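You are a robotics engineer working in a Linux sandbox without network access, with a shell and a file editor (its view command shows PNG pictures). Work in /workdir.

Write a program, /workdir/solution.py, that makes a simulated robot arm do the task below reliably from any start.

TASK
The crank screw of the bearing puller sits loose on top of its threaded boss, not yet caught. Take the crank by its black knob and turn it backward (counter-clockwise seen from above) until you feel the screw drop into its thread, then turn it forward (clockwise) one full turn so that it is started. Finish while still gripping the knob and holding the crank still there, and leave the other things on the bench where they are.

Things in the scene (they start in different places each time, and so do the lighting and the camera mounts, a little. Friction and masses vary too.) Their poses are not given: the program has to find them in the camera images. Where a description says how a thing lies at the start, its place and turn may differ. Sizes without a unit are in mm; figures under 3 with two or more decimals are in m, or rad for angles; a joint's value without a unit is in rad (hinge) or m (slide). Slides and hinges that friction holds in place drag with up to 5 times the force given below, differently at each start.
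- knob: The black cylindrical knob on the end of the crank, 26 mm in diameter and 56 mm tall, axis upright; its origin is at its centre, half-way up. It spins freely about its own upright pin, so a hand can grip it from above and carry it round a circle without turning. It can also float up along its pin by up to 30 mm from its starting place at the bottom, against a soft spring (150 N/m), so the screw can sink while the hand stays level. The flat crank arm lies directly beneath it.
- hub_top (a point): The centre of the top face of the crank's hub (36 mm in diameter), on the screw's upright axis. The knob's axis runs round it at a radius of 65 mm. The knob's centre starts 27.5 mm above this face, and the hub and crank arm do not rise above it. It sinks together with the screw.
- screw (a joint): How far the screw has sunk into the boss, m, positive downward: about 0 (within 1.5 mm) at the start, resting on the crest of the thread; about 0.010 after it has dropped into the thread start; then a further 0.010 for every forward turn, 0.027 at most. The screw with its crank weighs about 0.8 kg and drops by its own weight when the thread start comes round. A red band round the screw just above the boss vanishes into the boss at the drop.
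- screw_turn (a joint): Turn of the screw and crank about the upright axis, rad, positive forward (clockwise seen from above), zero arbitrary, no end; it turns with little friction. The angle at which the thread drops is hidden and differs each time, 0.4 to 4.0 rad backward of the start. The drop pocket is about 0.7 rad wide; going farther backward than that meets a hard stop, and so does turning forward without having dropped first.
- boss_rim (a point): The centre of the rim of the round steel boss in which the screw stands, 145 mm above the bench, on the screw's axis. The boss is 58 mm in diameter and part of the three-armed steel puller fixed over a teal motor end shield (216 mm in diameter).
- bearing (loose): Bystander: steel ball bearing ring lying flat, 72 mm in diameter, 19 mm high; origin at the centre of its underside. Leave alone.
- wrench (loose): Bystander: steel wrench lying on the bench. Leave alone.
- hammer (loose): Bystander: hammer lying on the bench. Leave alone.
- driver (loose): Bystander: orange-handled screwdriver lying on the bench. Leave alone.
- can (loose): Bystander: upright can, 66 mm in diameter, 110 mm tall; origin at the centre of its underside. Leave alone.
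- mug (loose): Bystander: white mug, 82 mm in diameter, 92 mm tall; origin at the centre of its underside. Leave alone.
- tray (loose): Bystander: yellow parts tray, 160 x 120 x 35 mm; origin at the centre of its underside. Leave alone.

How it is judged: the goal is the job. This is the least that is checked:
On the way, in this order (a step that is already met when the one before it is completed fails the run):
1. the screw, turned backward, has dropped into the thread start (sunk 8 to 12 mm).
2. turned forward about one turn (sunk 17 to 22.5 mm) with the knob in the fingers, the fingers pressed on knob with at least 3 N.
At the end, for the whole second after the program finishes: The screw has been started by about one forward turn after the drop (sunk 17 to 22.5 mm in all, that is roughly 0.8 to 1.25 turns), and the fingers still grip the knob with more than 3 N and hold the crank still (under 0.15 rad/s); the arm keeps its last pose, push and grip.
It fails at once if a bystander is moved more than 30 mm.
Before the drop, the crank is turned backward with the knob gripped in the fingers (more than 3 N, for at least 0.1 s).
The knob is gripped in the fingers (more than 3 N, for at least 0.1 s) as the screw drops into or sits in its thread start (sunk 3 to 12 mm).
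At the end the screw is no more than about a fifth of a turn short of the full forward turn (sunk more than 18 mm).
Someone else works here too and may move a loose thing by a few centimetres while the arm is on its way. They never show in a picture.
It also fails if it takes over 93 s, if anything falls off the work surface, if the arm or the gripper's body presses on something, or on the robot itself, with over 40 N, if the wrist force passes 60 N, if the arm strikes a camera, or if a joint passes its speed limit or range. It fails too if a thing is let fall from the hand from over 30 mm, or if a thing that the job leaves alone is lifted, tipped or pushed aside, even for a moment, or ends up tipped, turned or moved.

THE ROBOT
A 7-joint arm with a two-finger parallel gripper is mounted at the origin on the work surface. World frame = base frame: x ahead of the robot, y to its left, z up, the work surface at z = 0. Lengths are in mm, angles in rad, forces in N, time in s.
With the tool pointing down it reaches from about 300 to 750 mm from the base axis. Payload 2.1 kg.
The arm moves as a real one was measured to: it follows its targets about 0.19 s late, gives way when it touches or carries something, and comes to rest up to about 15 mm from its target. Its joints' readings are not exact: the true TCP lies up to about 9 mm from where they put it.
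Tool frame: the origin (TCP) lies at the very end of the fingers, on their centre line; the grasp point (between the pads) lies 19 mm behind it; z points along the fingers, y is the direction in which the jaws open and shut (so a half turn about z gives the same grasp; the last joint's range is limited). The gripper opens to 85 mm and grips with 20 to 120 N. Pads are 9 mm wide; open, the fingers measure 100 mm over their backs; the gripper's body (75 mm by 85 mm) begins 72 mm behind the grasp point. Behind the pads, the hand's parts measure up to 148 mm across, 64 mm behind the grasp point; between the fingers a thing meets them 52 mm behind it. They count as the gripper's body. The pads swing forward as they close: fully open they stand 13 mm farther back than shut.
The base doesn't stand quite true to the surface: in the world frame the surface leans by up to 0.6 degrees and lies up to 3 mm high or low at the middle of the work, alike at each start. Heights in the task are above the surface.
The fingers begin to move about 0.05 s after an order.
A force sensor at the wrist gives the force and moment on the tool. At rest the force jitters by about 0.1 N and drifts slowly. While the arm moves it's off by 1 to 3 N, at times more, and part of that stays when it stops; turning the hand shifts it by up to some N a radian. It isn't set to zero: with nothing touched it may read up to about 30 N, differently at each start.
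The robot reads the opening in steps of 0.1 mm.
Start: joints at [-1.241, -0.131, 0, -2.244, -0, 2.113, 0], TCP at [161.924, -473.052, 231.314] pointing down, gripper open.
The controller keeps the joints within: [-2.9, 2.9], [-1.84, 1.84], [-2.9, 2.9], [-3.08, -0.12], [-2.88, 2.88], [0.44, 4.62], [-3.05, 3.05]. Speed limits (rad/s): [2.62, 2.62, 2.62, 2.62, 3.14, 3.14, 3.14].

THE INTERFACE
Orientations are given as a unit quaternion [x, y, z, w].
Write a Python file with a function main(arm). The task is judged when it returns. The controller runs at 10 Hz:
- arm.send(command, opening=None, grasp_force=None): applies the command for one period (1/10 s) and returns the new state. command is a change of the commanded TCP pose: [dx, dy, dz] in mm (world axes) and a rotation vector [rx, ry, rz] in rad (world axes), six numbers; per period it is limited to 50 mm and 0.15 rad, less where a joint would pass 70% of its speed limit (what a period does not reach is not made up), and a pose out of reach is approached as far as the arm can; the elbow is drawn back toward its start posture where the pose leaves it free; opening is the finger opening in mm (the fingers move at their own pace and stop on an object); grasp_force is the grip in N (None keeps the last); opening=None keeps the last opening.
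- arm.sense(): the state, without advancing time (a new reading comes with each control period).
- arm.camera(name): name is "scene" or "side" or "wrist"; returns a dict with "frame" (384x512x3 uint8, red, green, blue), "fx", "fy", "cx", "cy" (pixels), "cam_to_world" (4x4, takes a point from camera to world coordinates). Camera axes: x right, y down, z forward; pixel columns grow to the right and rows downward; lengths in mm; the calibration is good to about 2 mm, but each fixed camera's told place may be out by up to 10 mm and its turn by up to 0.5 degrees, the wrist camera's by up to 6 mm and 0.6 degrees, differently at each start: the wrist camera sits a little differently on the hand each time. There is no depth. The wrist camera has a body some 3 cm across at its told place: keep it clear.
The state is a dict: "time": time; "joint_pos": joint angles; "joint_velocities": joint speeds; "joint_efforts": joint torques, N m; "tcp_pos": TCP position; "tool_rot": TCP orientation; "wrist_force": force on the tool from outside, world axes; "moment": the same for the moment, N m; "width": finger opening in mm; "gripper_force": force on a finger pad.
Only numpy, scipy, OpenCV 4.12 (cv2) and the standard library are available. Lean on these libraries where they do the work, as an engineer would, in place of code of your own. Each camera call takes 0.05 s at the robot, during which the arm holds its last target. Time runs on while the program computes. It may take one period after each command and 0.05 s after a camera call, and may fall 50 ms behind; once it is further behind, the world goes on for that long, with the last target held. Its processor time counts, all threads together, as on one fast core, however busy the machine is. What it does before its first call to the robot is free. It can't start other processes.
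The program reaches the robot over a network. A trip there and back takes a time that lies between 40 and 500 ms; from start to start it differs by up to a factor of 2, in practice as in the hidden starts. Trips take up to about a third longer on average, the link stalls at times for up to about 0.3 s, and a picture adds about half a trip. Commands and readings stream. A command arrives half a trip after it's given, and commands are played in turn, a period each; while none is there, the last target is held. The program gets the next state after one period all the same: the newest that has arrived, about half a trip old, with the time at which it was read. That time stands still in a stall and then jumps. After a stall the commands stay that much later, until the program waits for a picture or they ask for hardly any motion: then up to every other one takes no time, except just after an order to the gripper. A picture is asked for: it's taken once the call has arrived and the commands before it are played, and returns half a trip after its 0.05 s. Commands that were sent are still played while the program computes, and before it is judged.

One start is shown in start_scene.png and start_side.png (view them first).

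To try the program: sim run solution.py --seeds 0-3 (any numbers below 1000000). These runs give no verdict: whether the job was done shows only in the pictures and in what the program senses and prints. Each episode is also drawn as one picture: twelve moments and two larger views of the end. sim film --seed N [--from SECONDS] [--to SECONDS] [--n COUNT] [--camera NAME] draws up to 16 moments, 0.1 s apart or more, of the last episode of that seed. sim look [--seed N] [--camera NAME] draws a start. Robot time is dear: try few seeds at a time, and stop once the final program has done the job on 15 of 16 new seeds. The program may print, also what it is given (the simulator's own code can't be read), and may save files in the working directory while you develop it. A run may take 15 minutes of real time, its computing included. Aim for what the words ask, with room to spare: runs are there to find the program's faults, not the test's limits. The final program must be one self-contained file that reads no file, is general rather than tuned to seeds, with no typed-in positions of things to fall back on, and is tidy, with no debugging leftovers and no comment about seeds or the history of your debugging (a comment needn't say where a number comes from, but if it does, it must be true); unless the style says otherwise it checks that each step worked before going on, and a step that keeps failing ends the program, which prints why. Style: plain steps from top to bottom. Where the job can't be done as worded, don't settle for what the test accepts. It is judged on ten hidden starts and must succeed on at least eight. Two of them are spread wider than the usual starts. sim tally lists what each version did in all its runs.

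View /workdir/start_scene.png

View /workdir/start_side.png

```bash
cd /workdir; ls -la; sim --help; sim run --help; sim look --help; nproc
```

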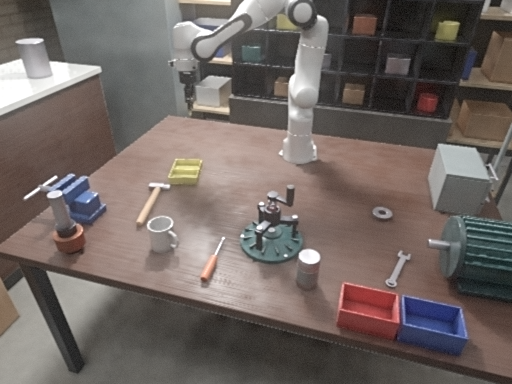

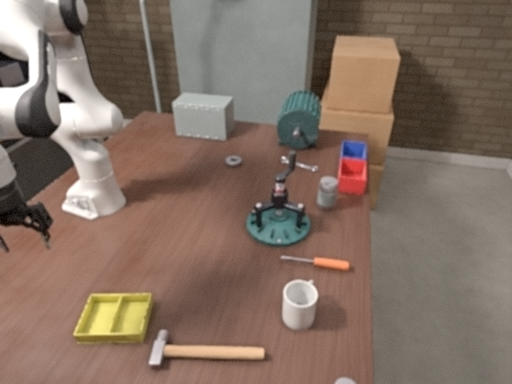

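```text
total 552
drwxr-xr-x  3 agent agent   4096 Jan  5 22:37 .
drwxr-xr-x 23 root  root    4096 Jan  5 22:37 ..
drwxr-xr-x  2 agent agent   4096 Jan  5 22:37 pics
-rw-r--r--  1 agent agent 289161 Jan  1  1970 start_scene.png
-rw-r--r--  1 agent agent 258840 Jan  1  1970 start_side.png
usage: sim [-h] {run,look,film,tally} ...

positional arguments:
  {run,look,film,tally}

options:
  -h, --help            show this help message and exit
usage: sim run [-h] [--seeds SEEDS] [--film] program

positional arguments:
  program

options:
  -h, --help     show this help message and exit
  --seeds SEEDS
  --film
usage: sim look [-h] [--seed SEED] [--camera CAMERA]

options:
  -h, --help       show this help message and exit
  --seed SEED
  --camera CAMERA
4
```

```bash
cd /workdir; ls pics; sim look --seed 0; sim look --seed 1 --camera wrist; sim look --seed 2; sim tally; python3 -c "import cv2,scipy;print(cv2.__version__,scipy.__version__)"; python3 -c "import matplotlib"
```

```text
picture: /workdir/pics/look_1.png
picture: /workdir/pics/look_2.png
picture: /workdir/pics/look_3.png
no runs yet
4.12.0 1.16.1
Traceback (most recent call last):
  File "<string>", line 1, in <module>
    import matplotlib
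ModuleNotFoundError: No module named 'matplotlib'
```

View /workdir/pics/look_1.png

View /workdir/pics/look_2.png

View /workdir/pics/look_3.png

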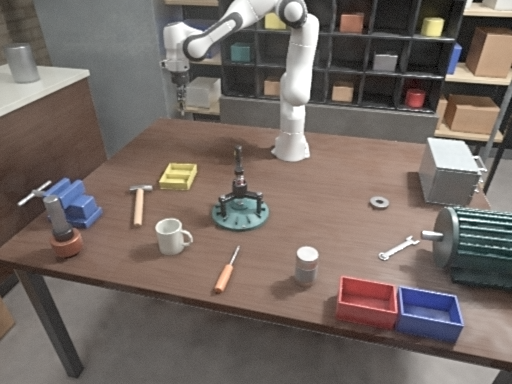

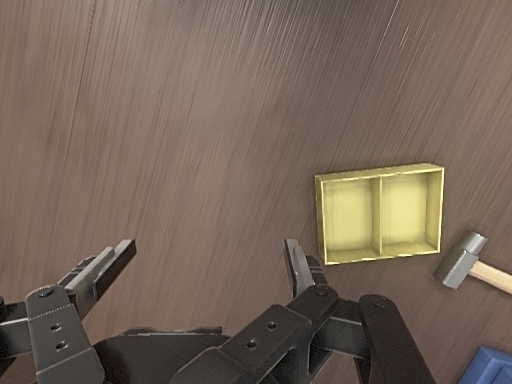

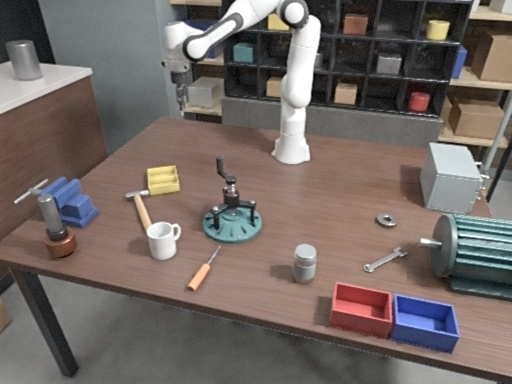

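```bash
cd /workdir; mkdir -p data; cat > probe0.py <<'E'
import numpy as np, pickle, time
from scipy.spatial.transform import Rotation as R
np.set_printoptions(precision=3,suppress=True)
def main(arm):
    s=arm.sense(); print(s)
    d={n:arm.camera(n) for n in ("scene","side","wrist")}
    for n,c in d.items(): print(n,c['fx'],c['fy'],c['cx'],c['cy'],'\n',np.array(c['cam_to_world']))
    T=np.eye(4);T[:3,:3]=R.from_quat(s['tool_rot']).as_matrix();T[:3,3]=s['tcp_pos']
    print(T);print(np.linalg.inv(T)@np.array(d['wrist']['cam_to_world']))
    pickle.dump(d,open('data/start_%d.pkl'%abs(int(s['wrist_force'][0]*1000)),'wb'))
E
sim run probe0.py --seeds 0; ls data
```

```text
seed 0: ran (1.99 s)
  peaks (forces smoothed over 0.04 s; joint_speed as a share of its limit): {'wrist_N': 0.07, 'joint_speed': 0.0}
  printed:
    {'time': 0.0, 'joint_pos': array([-1.241, -0.129,  0.   , -2.244,  0.   ,  2.113,  0.   ]), 'joint_velocities': array([-0.002, -0.001, -0.002,  0.   ,  0.001,  0.003,  0.   ]), 'joint_efforts': array([ -0.087, -26.51 ,  -0.139,  23.404,   0.689,   2.456,   0.127]), 'tcp_pos': array([ 161.816, -472.732,  230.253]), 'tool_rot': array([ 0.814, -0.581, -0.001, -0.001]), 'wrist_force': array([  6.935,  13.324, -22.317]), 'moment': array([ 0.422, -0.007,  0.125]), 'gripper_force': 0.0, 'width': 85.38699999999999}
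    scene 369.73254238073935 369.73254238073935 258.9595621943459 190.35337998124385 
     [[  -0.233    0.53    -0.815 1622.168]
     [   0.972    0.141   -0.186  220.756]
     [   0.016   -0.836   -0.548  863.751]
     [   0.       0.       0.       1.   ]]
    side 364.0946302753197 364.0946302753197 251.33972913650294 191.84466728707054 
     [[   0.971    0.121   -0.206  801.311]
     [   0.238   -0.54     0.807 -951.719]
     [  -0.013   -0.833   -0.554  786.305]
     [   0.       0.       0.       1.   ]]
    wrist 296.6404489735578 296.6404489735578 254.41276785267974 188.09879041893612 
     [[   0.946    0.311    0.086  158.844]
     [   0.323   -0.913   -0.249 -394.36 ]
     [   0.001    0.264   -0.965  402.416]
     [   0.       0.       0.       1.   ]]
    [[   0.324   -0.946   -0.001  161.816]
     [  -0.946   -0.324    0.002 -472.732]
     [  -0.002    0.      -1.     230.253]
     [   0.       0.       0.       1.   ]]
    [[   0.001    0.964    0.266  -75.464]
     [  -1.       0.001   -0.001  -22.569]
     [  -0.001   -0.266    0.964 -172.008]
     [   0.       0.       0.       1.   ]]
1 run
start_6935.pkl
```

```bash
cd /workdir; cat > vis.py <<'E'
import numpy as np, cv2
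def project(cam, pts):
    T=np.asarray(cam['cam_to_world']); p=(np.asarray(pts,float)-T[:3,3])@T[:3,:3]
    return np.stack([cam['fx']*p[...,0]/p[...,2]+cam['cx'],cam['fy']*p[...,1]/p[...,2]+cam['cy']],-1)
def plan(cam,img,centre,z,half,step):
    g=np.arange(-half,half+step/2,step); X,Y=np.meshgrid(centre[0]+g,centre[1]+g,indexing='ij')
    P=np.stack([X,Y,np.full_like(X,z)],-1); uv=project(cam,P).astype(np.float32)
    return cv2.remap(img,uv[...,0],uv[...,1],cv2.INTER_LINEAR),P
def teal(cam):
    hsv=cv2.cvtColor(cv2.GaussianBlur(cam['frame'],(3,3),0),cv2.COLOR_RGB2HSV)
    return cv2.inRange(hsv,(72,45,30),(102,255,255))
def shield(cams):
    step=4.;r=np.hypot(*np.meshgrid(*[np.arange(-40,41)*step]*2))
    k=(r<108)/np.sum(r<108)-((r>125)&(r<160))/np.sum((r>125)&(r<160))
    sc=[]
    for c in cams:
        m,P=plan(c,teal(c),(500,0),12,500,step); sc.append(cv2.filter2D(m/255.,-1,k))
    s=np.mean(sc,0)+np.min(sc,0); i=np.unravel_index(s.argmax(),s.shape); return P[i][:2],[x[i] for x in sc]
E
python3 - <<'E'
import pickle,cv2,numpy as np
from vis import *
d=pickle.load(open('data/start_6935.pkl','rb'))
print(shield([d['scene'],d['side']]))
o=[]
for n in('scene','side'):
    c=d[n];a,_=plan(c,c['frame'],(500,0),12,500,2.);b,_=plan(c,teal(c),(500,0),12,500,2.)
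    o.append(np.hstack([a[...,::-1],cv2.cvtColor(b,8)]))
cv2.imwrite('pics/a.png',np.vstack(o))
E
cat vis.py > probe1.py; cat >> probe1.py <<'E'
import pickle
from scipy.spatial.transform import Rotation as R
np.set_printoptions(precision=2,suppress=True)
def main(arm):
    s=arm.sense(); tag=abs(int(s['wrist_force'][0]*1000))
    out=[{n:arm.camera(n) for n in ("scene","side")}]
    c,sc=shield(out[0].values()); print(tag,c,sc)
    st=dict(p=np.array(s['tcp_pos']),r=R.from_quat(s['tool_rot']))
    def move(p,yaw):
        r=R.from_euler('z',yaw)*R.from_euler('x',np.pi)
        d=np.r_[np.array(p)-st['p'],(r*st['r'].inv()).as_rotvec()]
        n=int(max(np.linalg.norm(d[:3])/22,np.linalg.norm(d[3:])/.07,6))
        for w in np.diff((1-np.cos(np.linspace(0,np.pi,n+1)))/2): arm.send(d*w)
        for i in range(8): s=arm.send(np.zeros(6))
        st.update(p=np.array(p),r=r)
        print(s['time'],s['tcp_pos']-p,(R.from_quat(s['tool_rot'])*r.inv()).as_rotvec()*57.3,s['wrist_force'])
        return s
    move(st['p']+[0,0,110],-1.24)
    for off,z,yaw in(((0,0),340,0),((0,0),300,0),((0,0),300,1.57),((0,0),300,-1.57)):
        s=move(np.r_[c+off,z],yaw)
        out.append(dict(s=s,**{n:arm.camera(n) for n in ("wrist",)}))
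    pickle.dump(out,open('data/p1_%d.pkl'%tag,'wb'))
E
sim run probe1.py --seeds 0-1
```

View /workdir/pics/a.png

```text
(array([ 532., -112.]), [np.float64(0.5108035762053152), np.float64(0.5079383876088729)])
seed 0: ran (16.91 s)
  peaks (forces smoothed over 0.04 s; joint_speed as a share of its limit): {'wrist_N': 1.81, 'joint_speed': 0.36}
  printed:
    6935 [ 532. -112.] [np.float64(0.5108035762053152), np.float64(0.5079383876088729)]
    1.8083 [ 0.87 -2.55 -2.08] [-0.8  -0.28 -0.06] [  7.09  13.61 -22.8 ]
    4.925 [-0.06  2.13 -3.72] [ 0.41 -0.73 -0.97] [  5.4   12.82 -22.61]
    6.5583 [-1.87  2.85 -1.49] [ 0.97  0.76 -0.54] [  5.54  12.68 -22.73]
    9.8 [-1.7   3.63 -1.11] [ 1.1   0.69 -1.04] [  6.05  11.06 -22.61]
    15.2917 [-2.15  1.55 -1.12] [0.75 0.76 0.35] [  7.07  13.42 -22.41]
seed 1: ran (17.65 s)
  peaks (forces smoothed over 0.04 s; joint_speed as a share of its limit): {'wrist_N': 1.75, 'joint_speed': 0.35}
  printed:
    1982 [464. 120.] [np.float64(0.5962532265249617), np.float64(0.5313871369116574)]
    1.825 [ 0.86 -2.51 -2.09] [-0.81 -0.28 -0.06] [  1.95 -12.52  -5.84]
    5.625 [-6.7  -1.37 -2.69] [0.32 0.71 0.26] [  2.12 -11.52  -5.61]
    7.2917 [-3.18  0.25 -0.37] [0.44 1.04 0.31] [  2.48 -11.97  -5.72]
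    10.5333 [-4.15  1.27  0.56] [ 0.54  1.07 -1.09] [  1.78 -11.33  -5.82]
    16.0 [-2.27 -4.94 -0.43] [-0.97  0.74  0.54] [  1.62 -12.94  -5.95]
seed 0 drawn, picture: /workdir/pics/film_3_0.png
seed 1 drawn, picture: /workdir/pics/film_3_1.png
2 run
```

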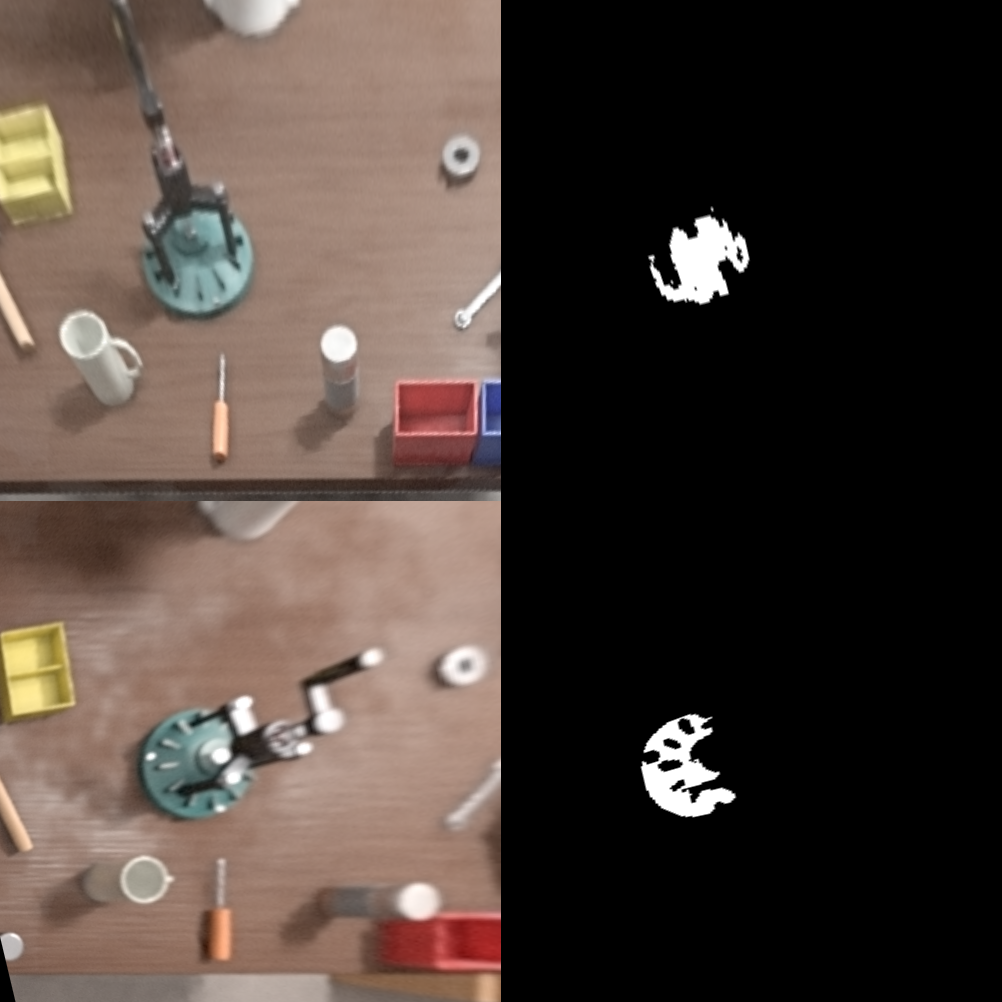

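```bash
cd /workdir; python3 - <<'E'
import pickle,cv2,numpy as np
from vis import *
rows=[];r2=[]
for t in (6935,1982):
    d=pickle.load(open(f'data/p1_{t}.pkl','rb'))
    rows.append(np.vstack([x['wrist']['frame'][...,::-1] for x in d[1:]]))
    c,_=shield(d[0].values())
    o=[]
    for cam in d[0].values():
        u,v=project(cam,np.r_[c,120]).astype(int); o.append(cv2.resize(cam['frame'][v-60:v+60,u-60:u+60,::-1],None,fx=5,fy=5,interpolation=cv2.INTER_CUBIC))
    r2.append(np.hstack(o))
cv2.imwrite('pics/a.png',np.hstack(rows));cv2.imwrite('pics/b.png',np.vstack(r2))
E
```

View /workdir/pics/a.png

View /workdir/pics/b.png

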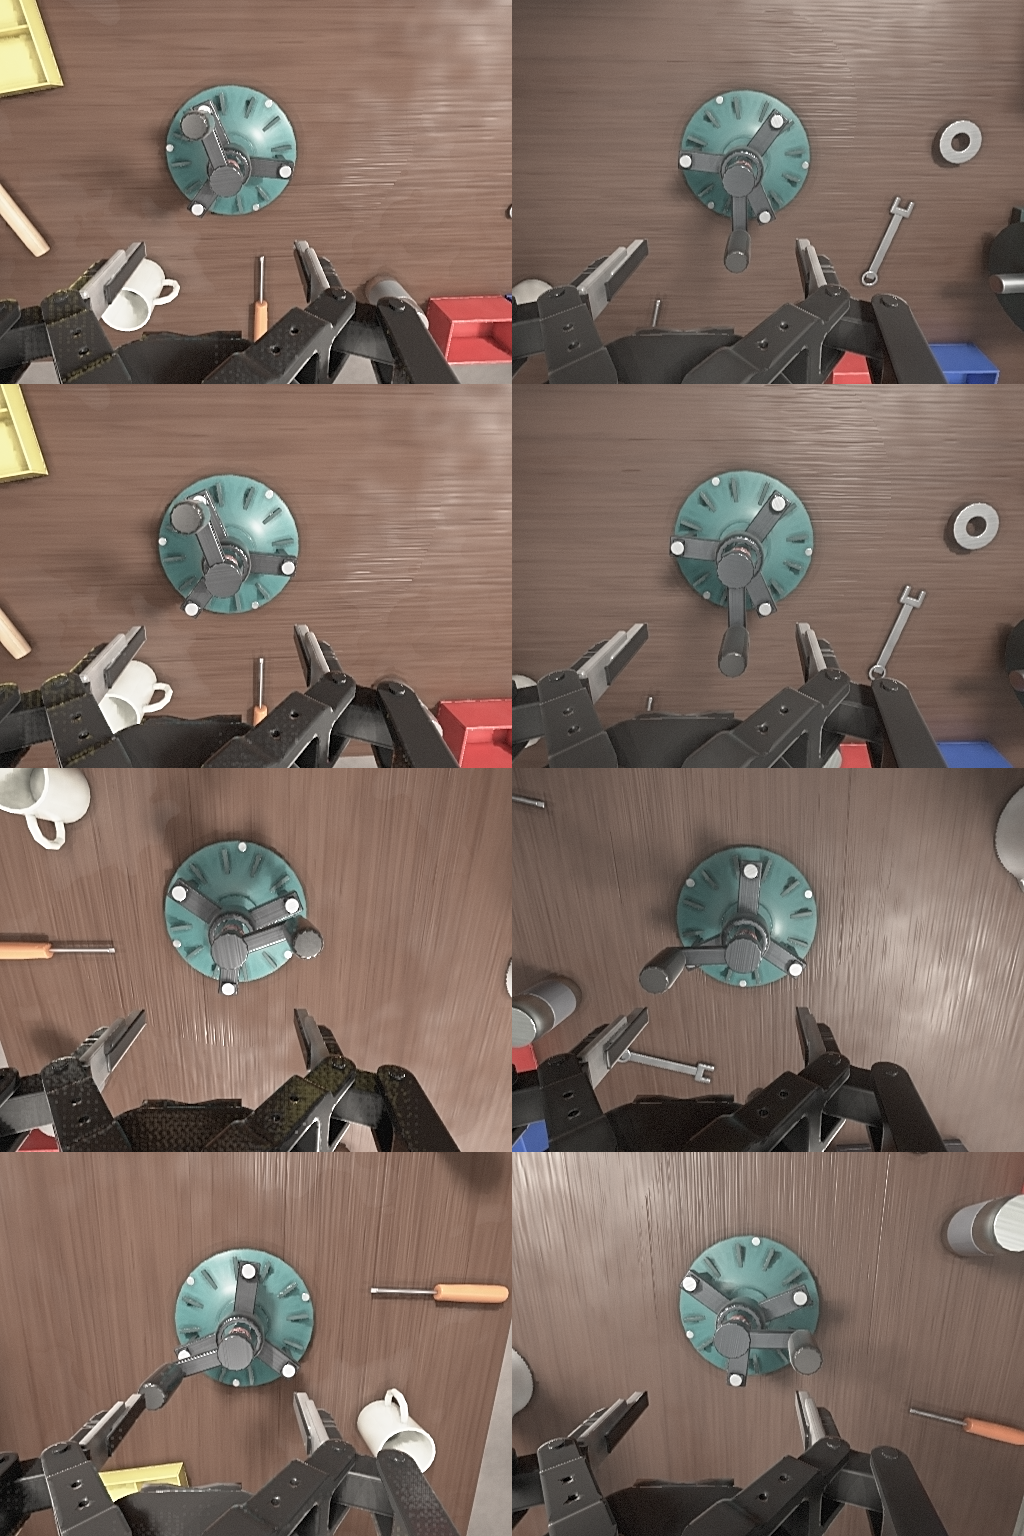

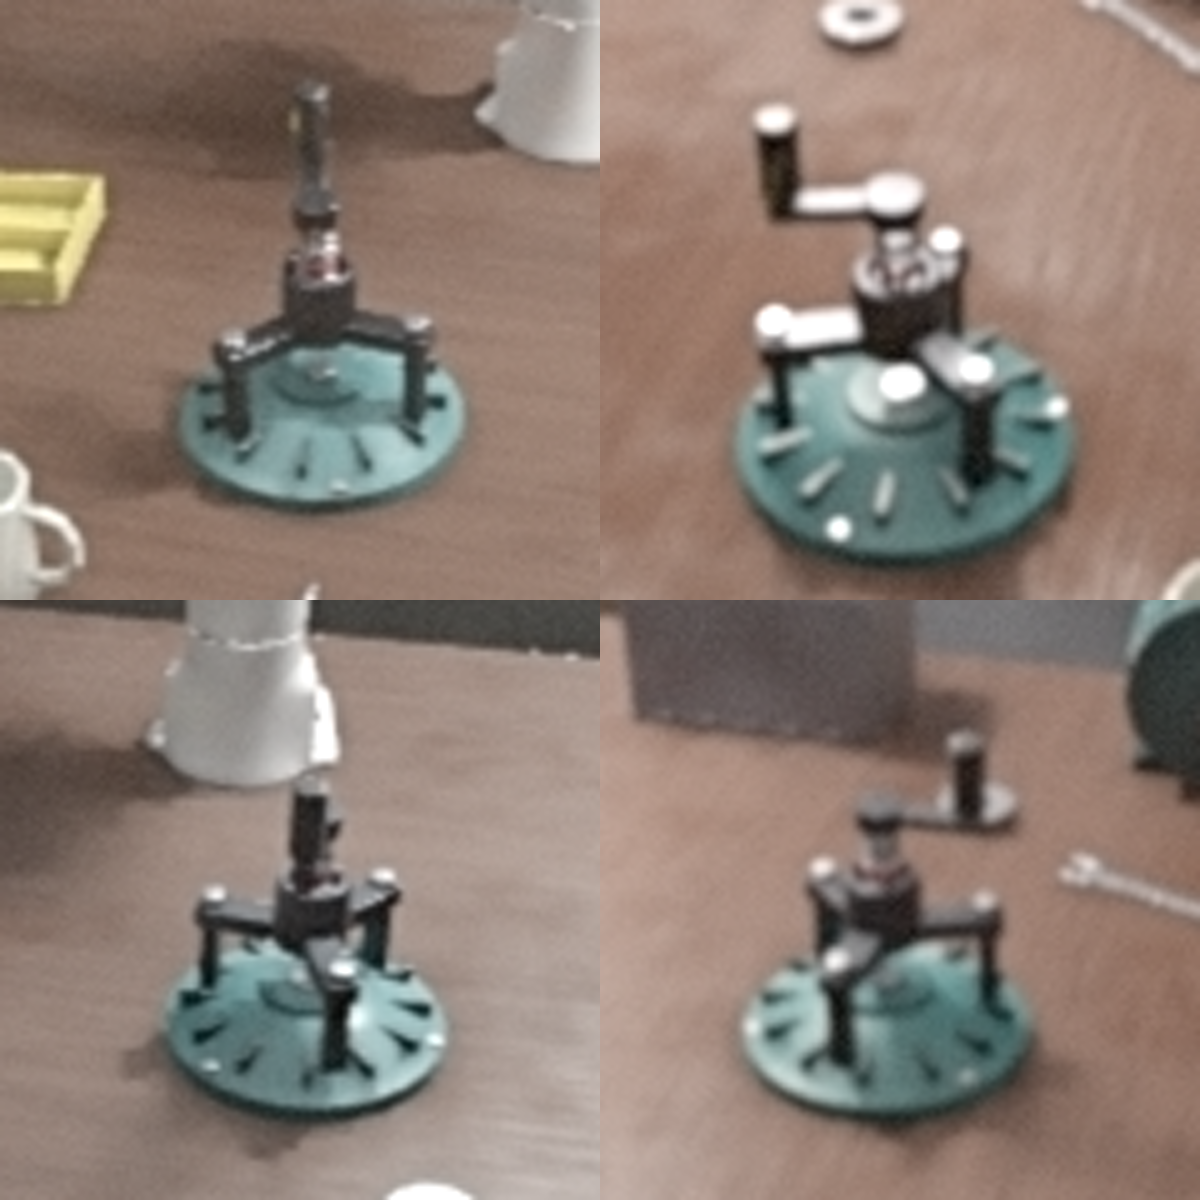

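```bash
cd /workdir; cat >> vis.py <<'E'
def rim_score(cam,centre,z,radius,half,step=.5):
    img,P=plan(cam,cam['frame'].astype(np.float32),centre,z,half,step)
    img=cv2.GaussianBlur(img,(0,0),1.4)
    gi=cv2.Sobel(img,-1,0,1)/8;gj=cv2.Sobel(img,-1,1,0)/8
    ii,jj,ij=(gi*gi).sum(2),(gj*gj).sum(2),(gi*gj).sum(2)
    n=ii+jj+12.
    g=np.arange(-radius-3,radius+3.01,step);a,b=np.meshgrid(g,g,indexing='ij')
    w=np.exp(-.5*((np.hypot(a,b)-radius)/.5)**2);w/=w.sum();t=2*np.arctan2(b,a)
    return cv2.filter2D((ii-jj)/n,-1,w*np.cos(t))+cv2.filter2D(2*ij/n,-1,w*np.sin(t)),P,img
E
python3 - <<'E'
import pickle,cv2,numpy as np
from vis import *
from scipy.spatial.transform import Rotation as R
np.set_printoptions(precision=2,suppress=True)
rows=[]
for t in (6935,1982):
    d=pickle.load(open(f'data/p1_{t}.pkl','rb'))
    c,_=shield(d[0].values())
    for rad,dz in((18,0),(13,55.5)):
      o=[]
      for x in d[1:]:
        res=[]
        for z in range(170,230,5):
            s,P,img=rim_score(x['wrist'],c,z+dz,rad,100);i=np.unravel_index(s.argmax(),s.shape);res.append(s[i])
        s,P,img=rim_score(x['wrist'],c,200+dz,rad,100);i=np.unravel_index(s.argmax(),s.shape)
        s2=s.copy();cv2.circle(s2,i[::-1],12,0,-1)
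        print(t,rad,np.array(res),P[i],s[i].round(2),s2.max().round(2))
        im,_=plan(x['wrist'],x['wrist']['frame'],P[i],200+dz,30,.2);im=im[...,::-1].copy()
        for a in np.arange(0,6.28,.2): cv2.circle(im,(int(150+rad*5*np.cos(a)+.5),int(150+rad*5*np.sin(a)+.5)),1,(0,0,255),-1)
        o.append(im)
      rows.append(np.hstack(o))
    # hand-picked pixels in fixed cams
    px={6935:[[(316,205),(894-600,187)],[(312,90),(775-600,118)]],1982:[[None,None],[(310,785-600),(963-600,741-600)]]}[t]
    for pp in px:
        if pp[0] is None: continue
        A=0;b=0
        for cam,p in zip(d[0].values(),pp):
            uv=project(cam,np.r_[c,120]).astype(int)-60+(np.array(p)+.5)/5-.5;T=np.array(cam['cam_to_world'])
            r=T[:3,:3]@[(uv[0]-cam['cx'])/cam['fx'],(uv[1]-cam['cy'])/cam['fy'],1];r/=np.linalg.norm(r);M=np.eye(3)-np.outer(r,r);A=A+M;b=b+M@T[:3,3]
        print('tri',np.linalg.solve(A,b))
cv2.imwrite('pics/a.png',np.vstack(rows))
E
```

View /workdir/pics/a.png

```text
6935 18 [0.5  0.5  0.53 0.54 0.55 0.54 0.55 0.54 0.53 0.51 0.51 0.5 ] [ 534.5 -116.   200. ] 0.55 0.52
6935 18 [0.58 0.58 0.58 0.56 0.54 0.55 0.57 0.55 0.54 0.52 0.5  0.47] [ 472.5 -142.   200. ] 0.57 0.48
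6935 18 [0.61 0.6  0.56 0.59 0.58 0.5  0.44 0.44 0.43 0.43 0.45 0.47] [ 530.  -111.5  200. ] 0.44 0.42
6935 18 [0.75 0.76 0.78 0.75 0.71 0.67 0.6  0.61 0.59 0.53 0.48 0.5 ] [ 534. -120.  200.] 0.6 0.43
6935 13 [0.7  0.67 0.63 0.59 0.57 0.57 0.56 0.53 0.51 0.53 0.55 0.56] [ 469.5 -134.5  255.5] 0.56 0.52
6935 13 [0.76 0.75 0.72 0.68 0.61 0.61 0.6  0.59 0.56 0.54 0.55 0.55] [ 469.5 -133.5  255.5] 0.6 0.51
6935 13 [0.58 0.55 0.55 0.59 0.59 0.6  0.59 0.56 0.56 0.49 0.48 0.47] [ 526.  -127.5  255.5] 0.59 0.54
6935 13 [0.53 0.52 0.54 0.64 0.72 0.75 0.77 0.78 0.75 0.7  0.63 0.61] [ 537.  -103.5  255.5] 0.77 0.47
tri [ 525.25 -105.33  200.75]
tri [ 462.63 -126.91  255.69]
1982 18 [0.61 0.61 0.62 0.6  0.56 0.55 0.54 0.52 0.51 0.52 0.53 0.52] [455.5 111.5 200. ] 0.54 0.45
1982 18 [0.6  0.6  0.61 0.62 0.58 0.55 0.53 0.5  0.49 0.48 0.49 0.51] [455.5 112.5 200. ] 0.53 0.44
1982 18 [0.64 0.6  0.54 0.55 0.54 0.49 0.45 0.42 0.38 0.38 0.37 0.38] [456. 121. 200.] 0.45 0.38
1982 18 [0.66 0.65 0.62 0.61 0.6  0.58 0.56 0.51 0.44 0.41 0.43 0.43] [449.  113.5 200. ] 0.56 0.41
1982 13 [0.71 0.71 0.69 0.66 0.61 0.57 0.6  0.61 0.59 0.58 0.57 0.55] [444.5 116.5 255.5] 0.6 0.55
1982 13 [0.67 0.69 0.68 0.66 0.6  0.59 0.6  0.58 0.56 0.54 0.5  0.47] [443.5 119.  255.5] 0.6 0.52
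1982 13 [0.7  0.68 0.62 0.55 0.61 0.62 0.58 0.54 0.54 0.5  0.44 0.4 ] [454.5 105.5 255.5] 0.58 0.51
1982 13 [0.62 0.62 0.63 0.62 0.64 0.66 0.64 0.63 0.6  0.57 0.53 0.46] [457.  131.  255.5] 0.64 0.54
tri [509.85 125.12 248.15]
```

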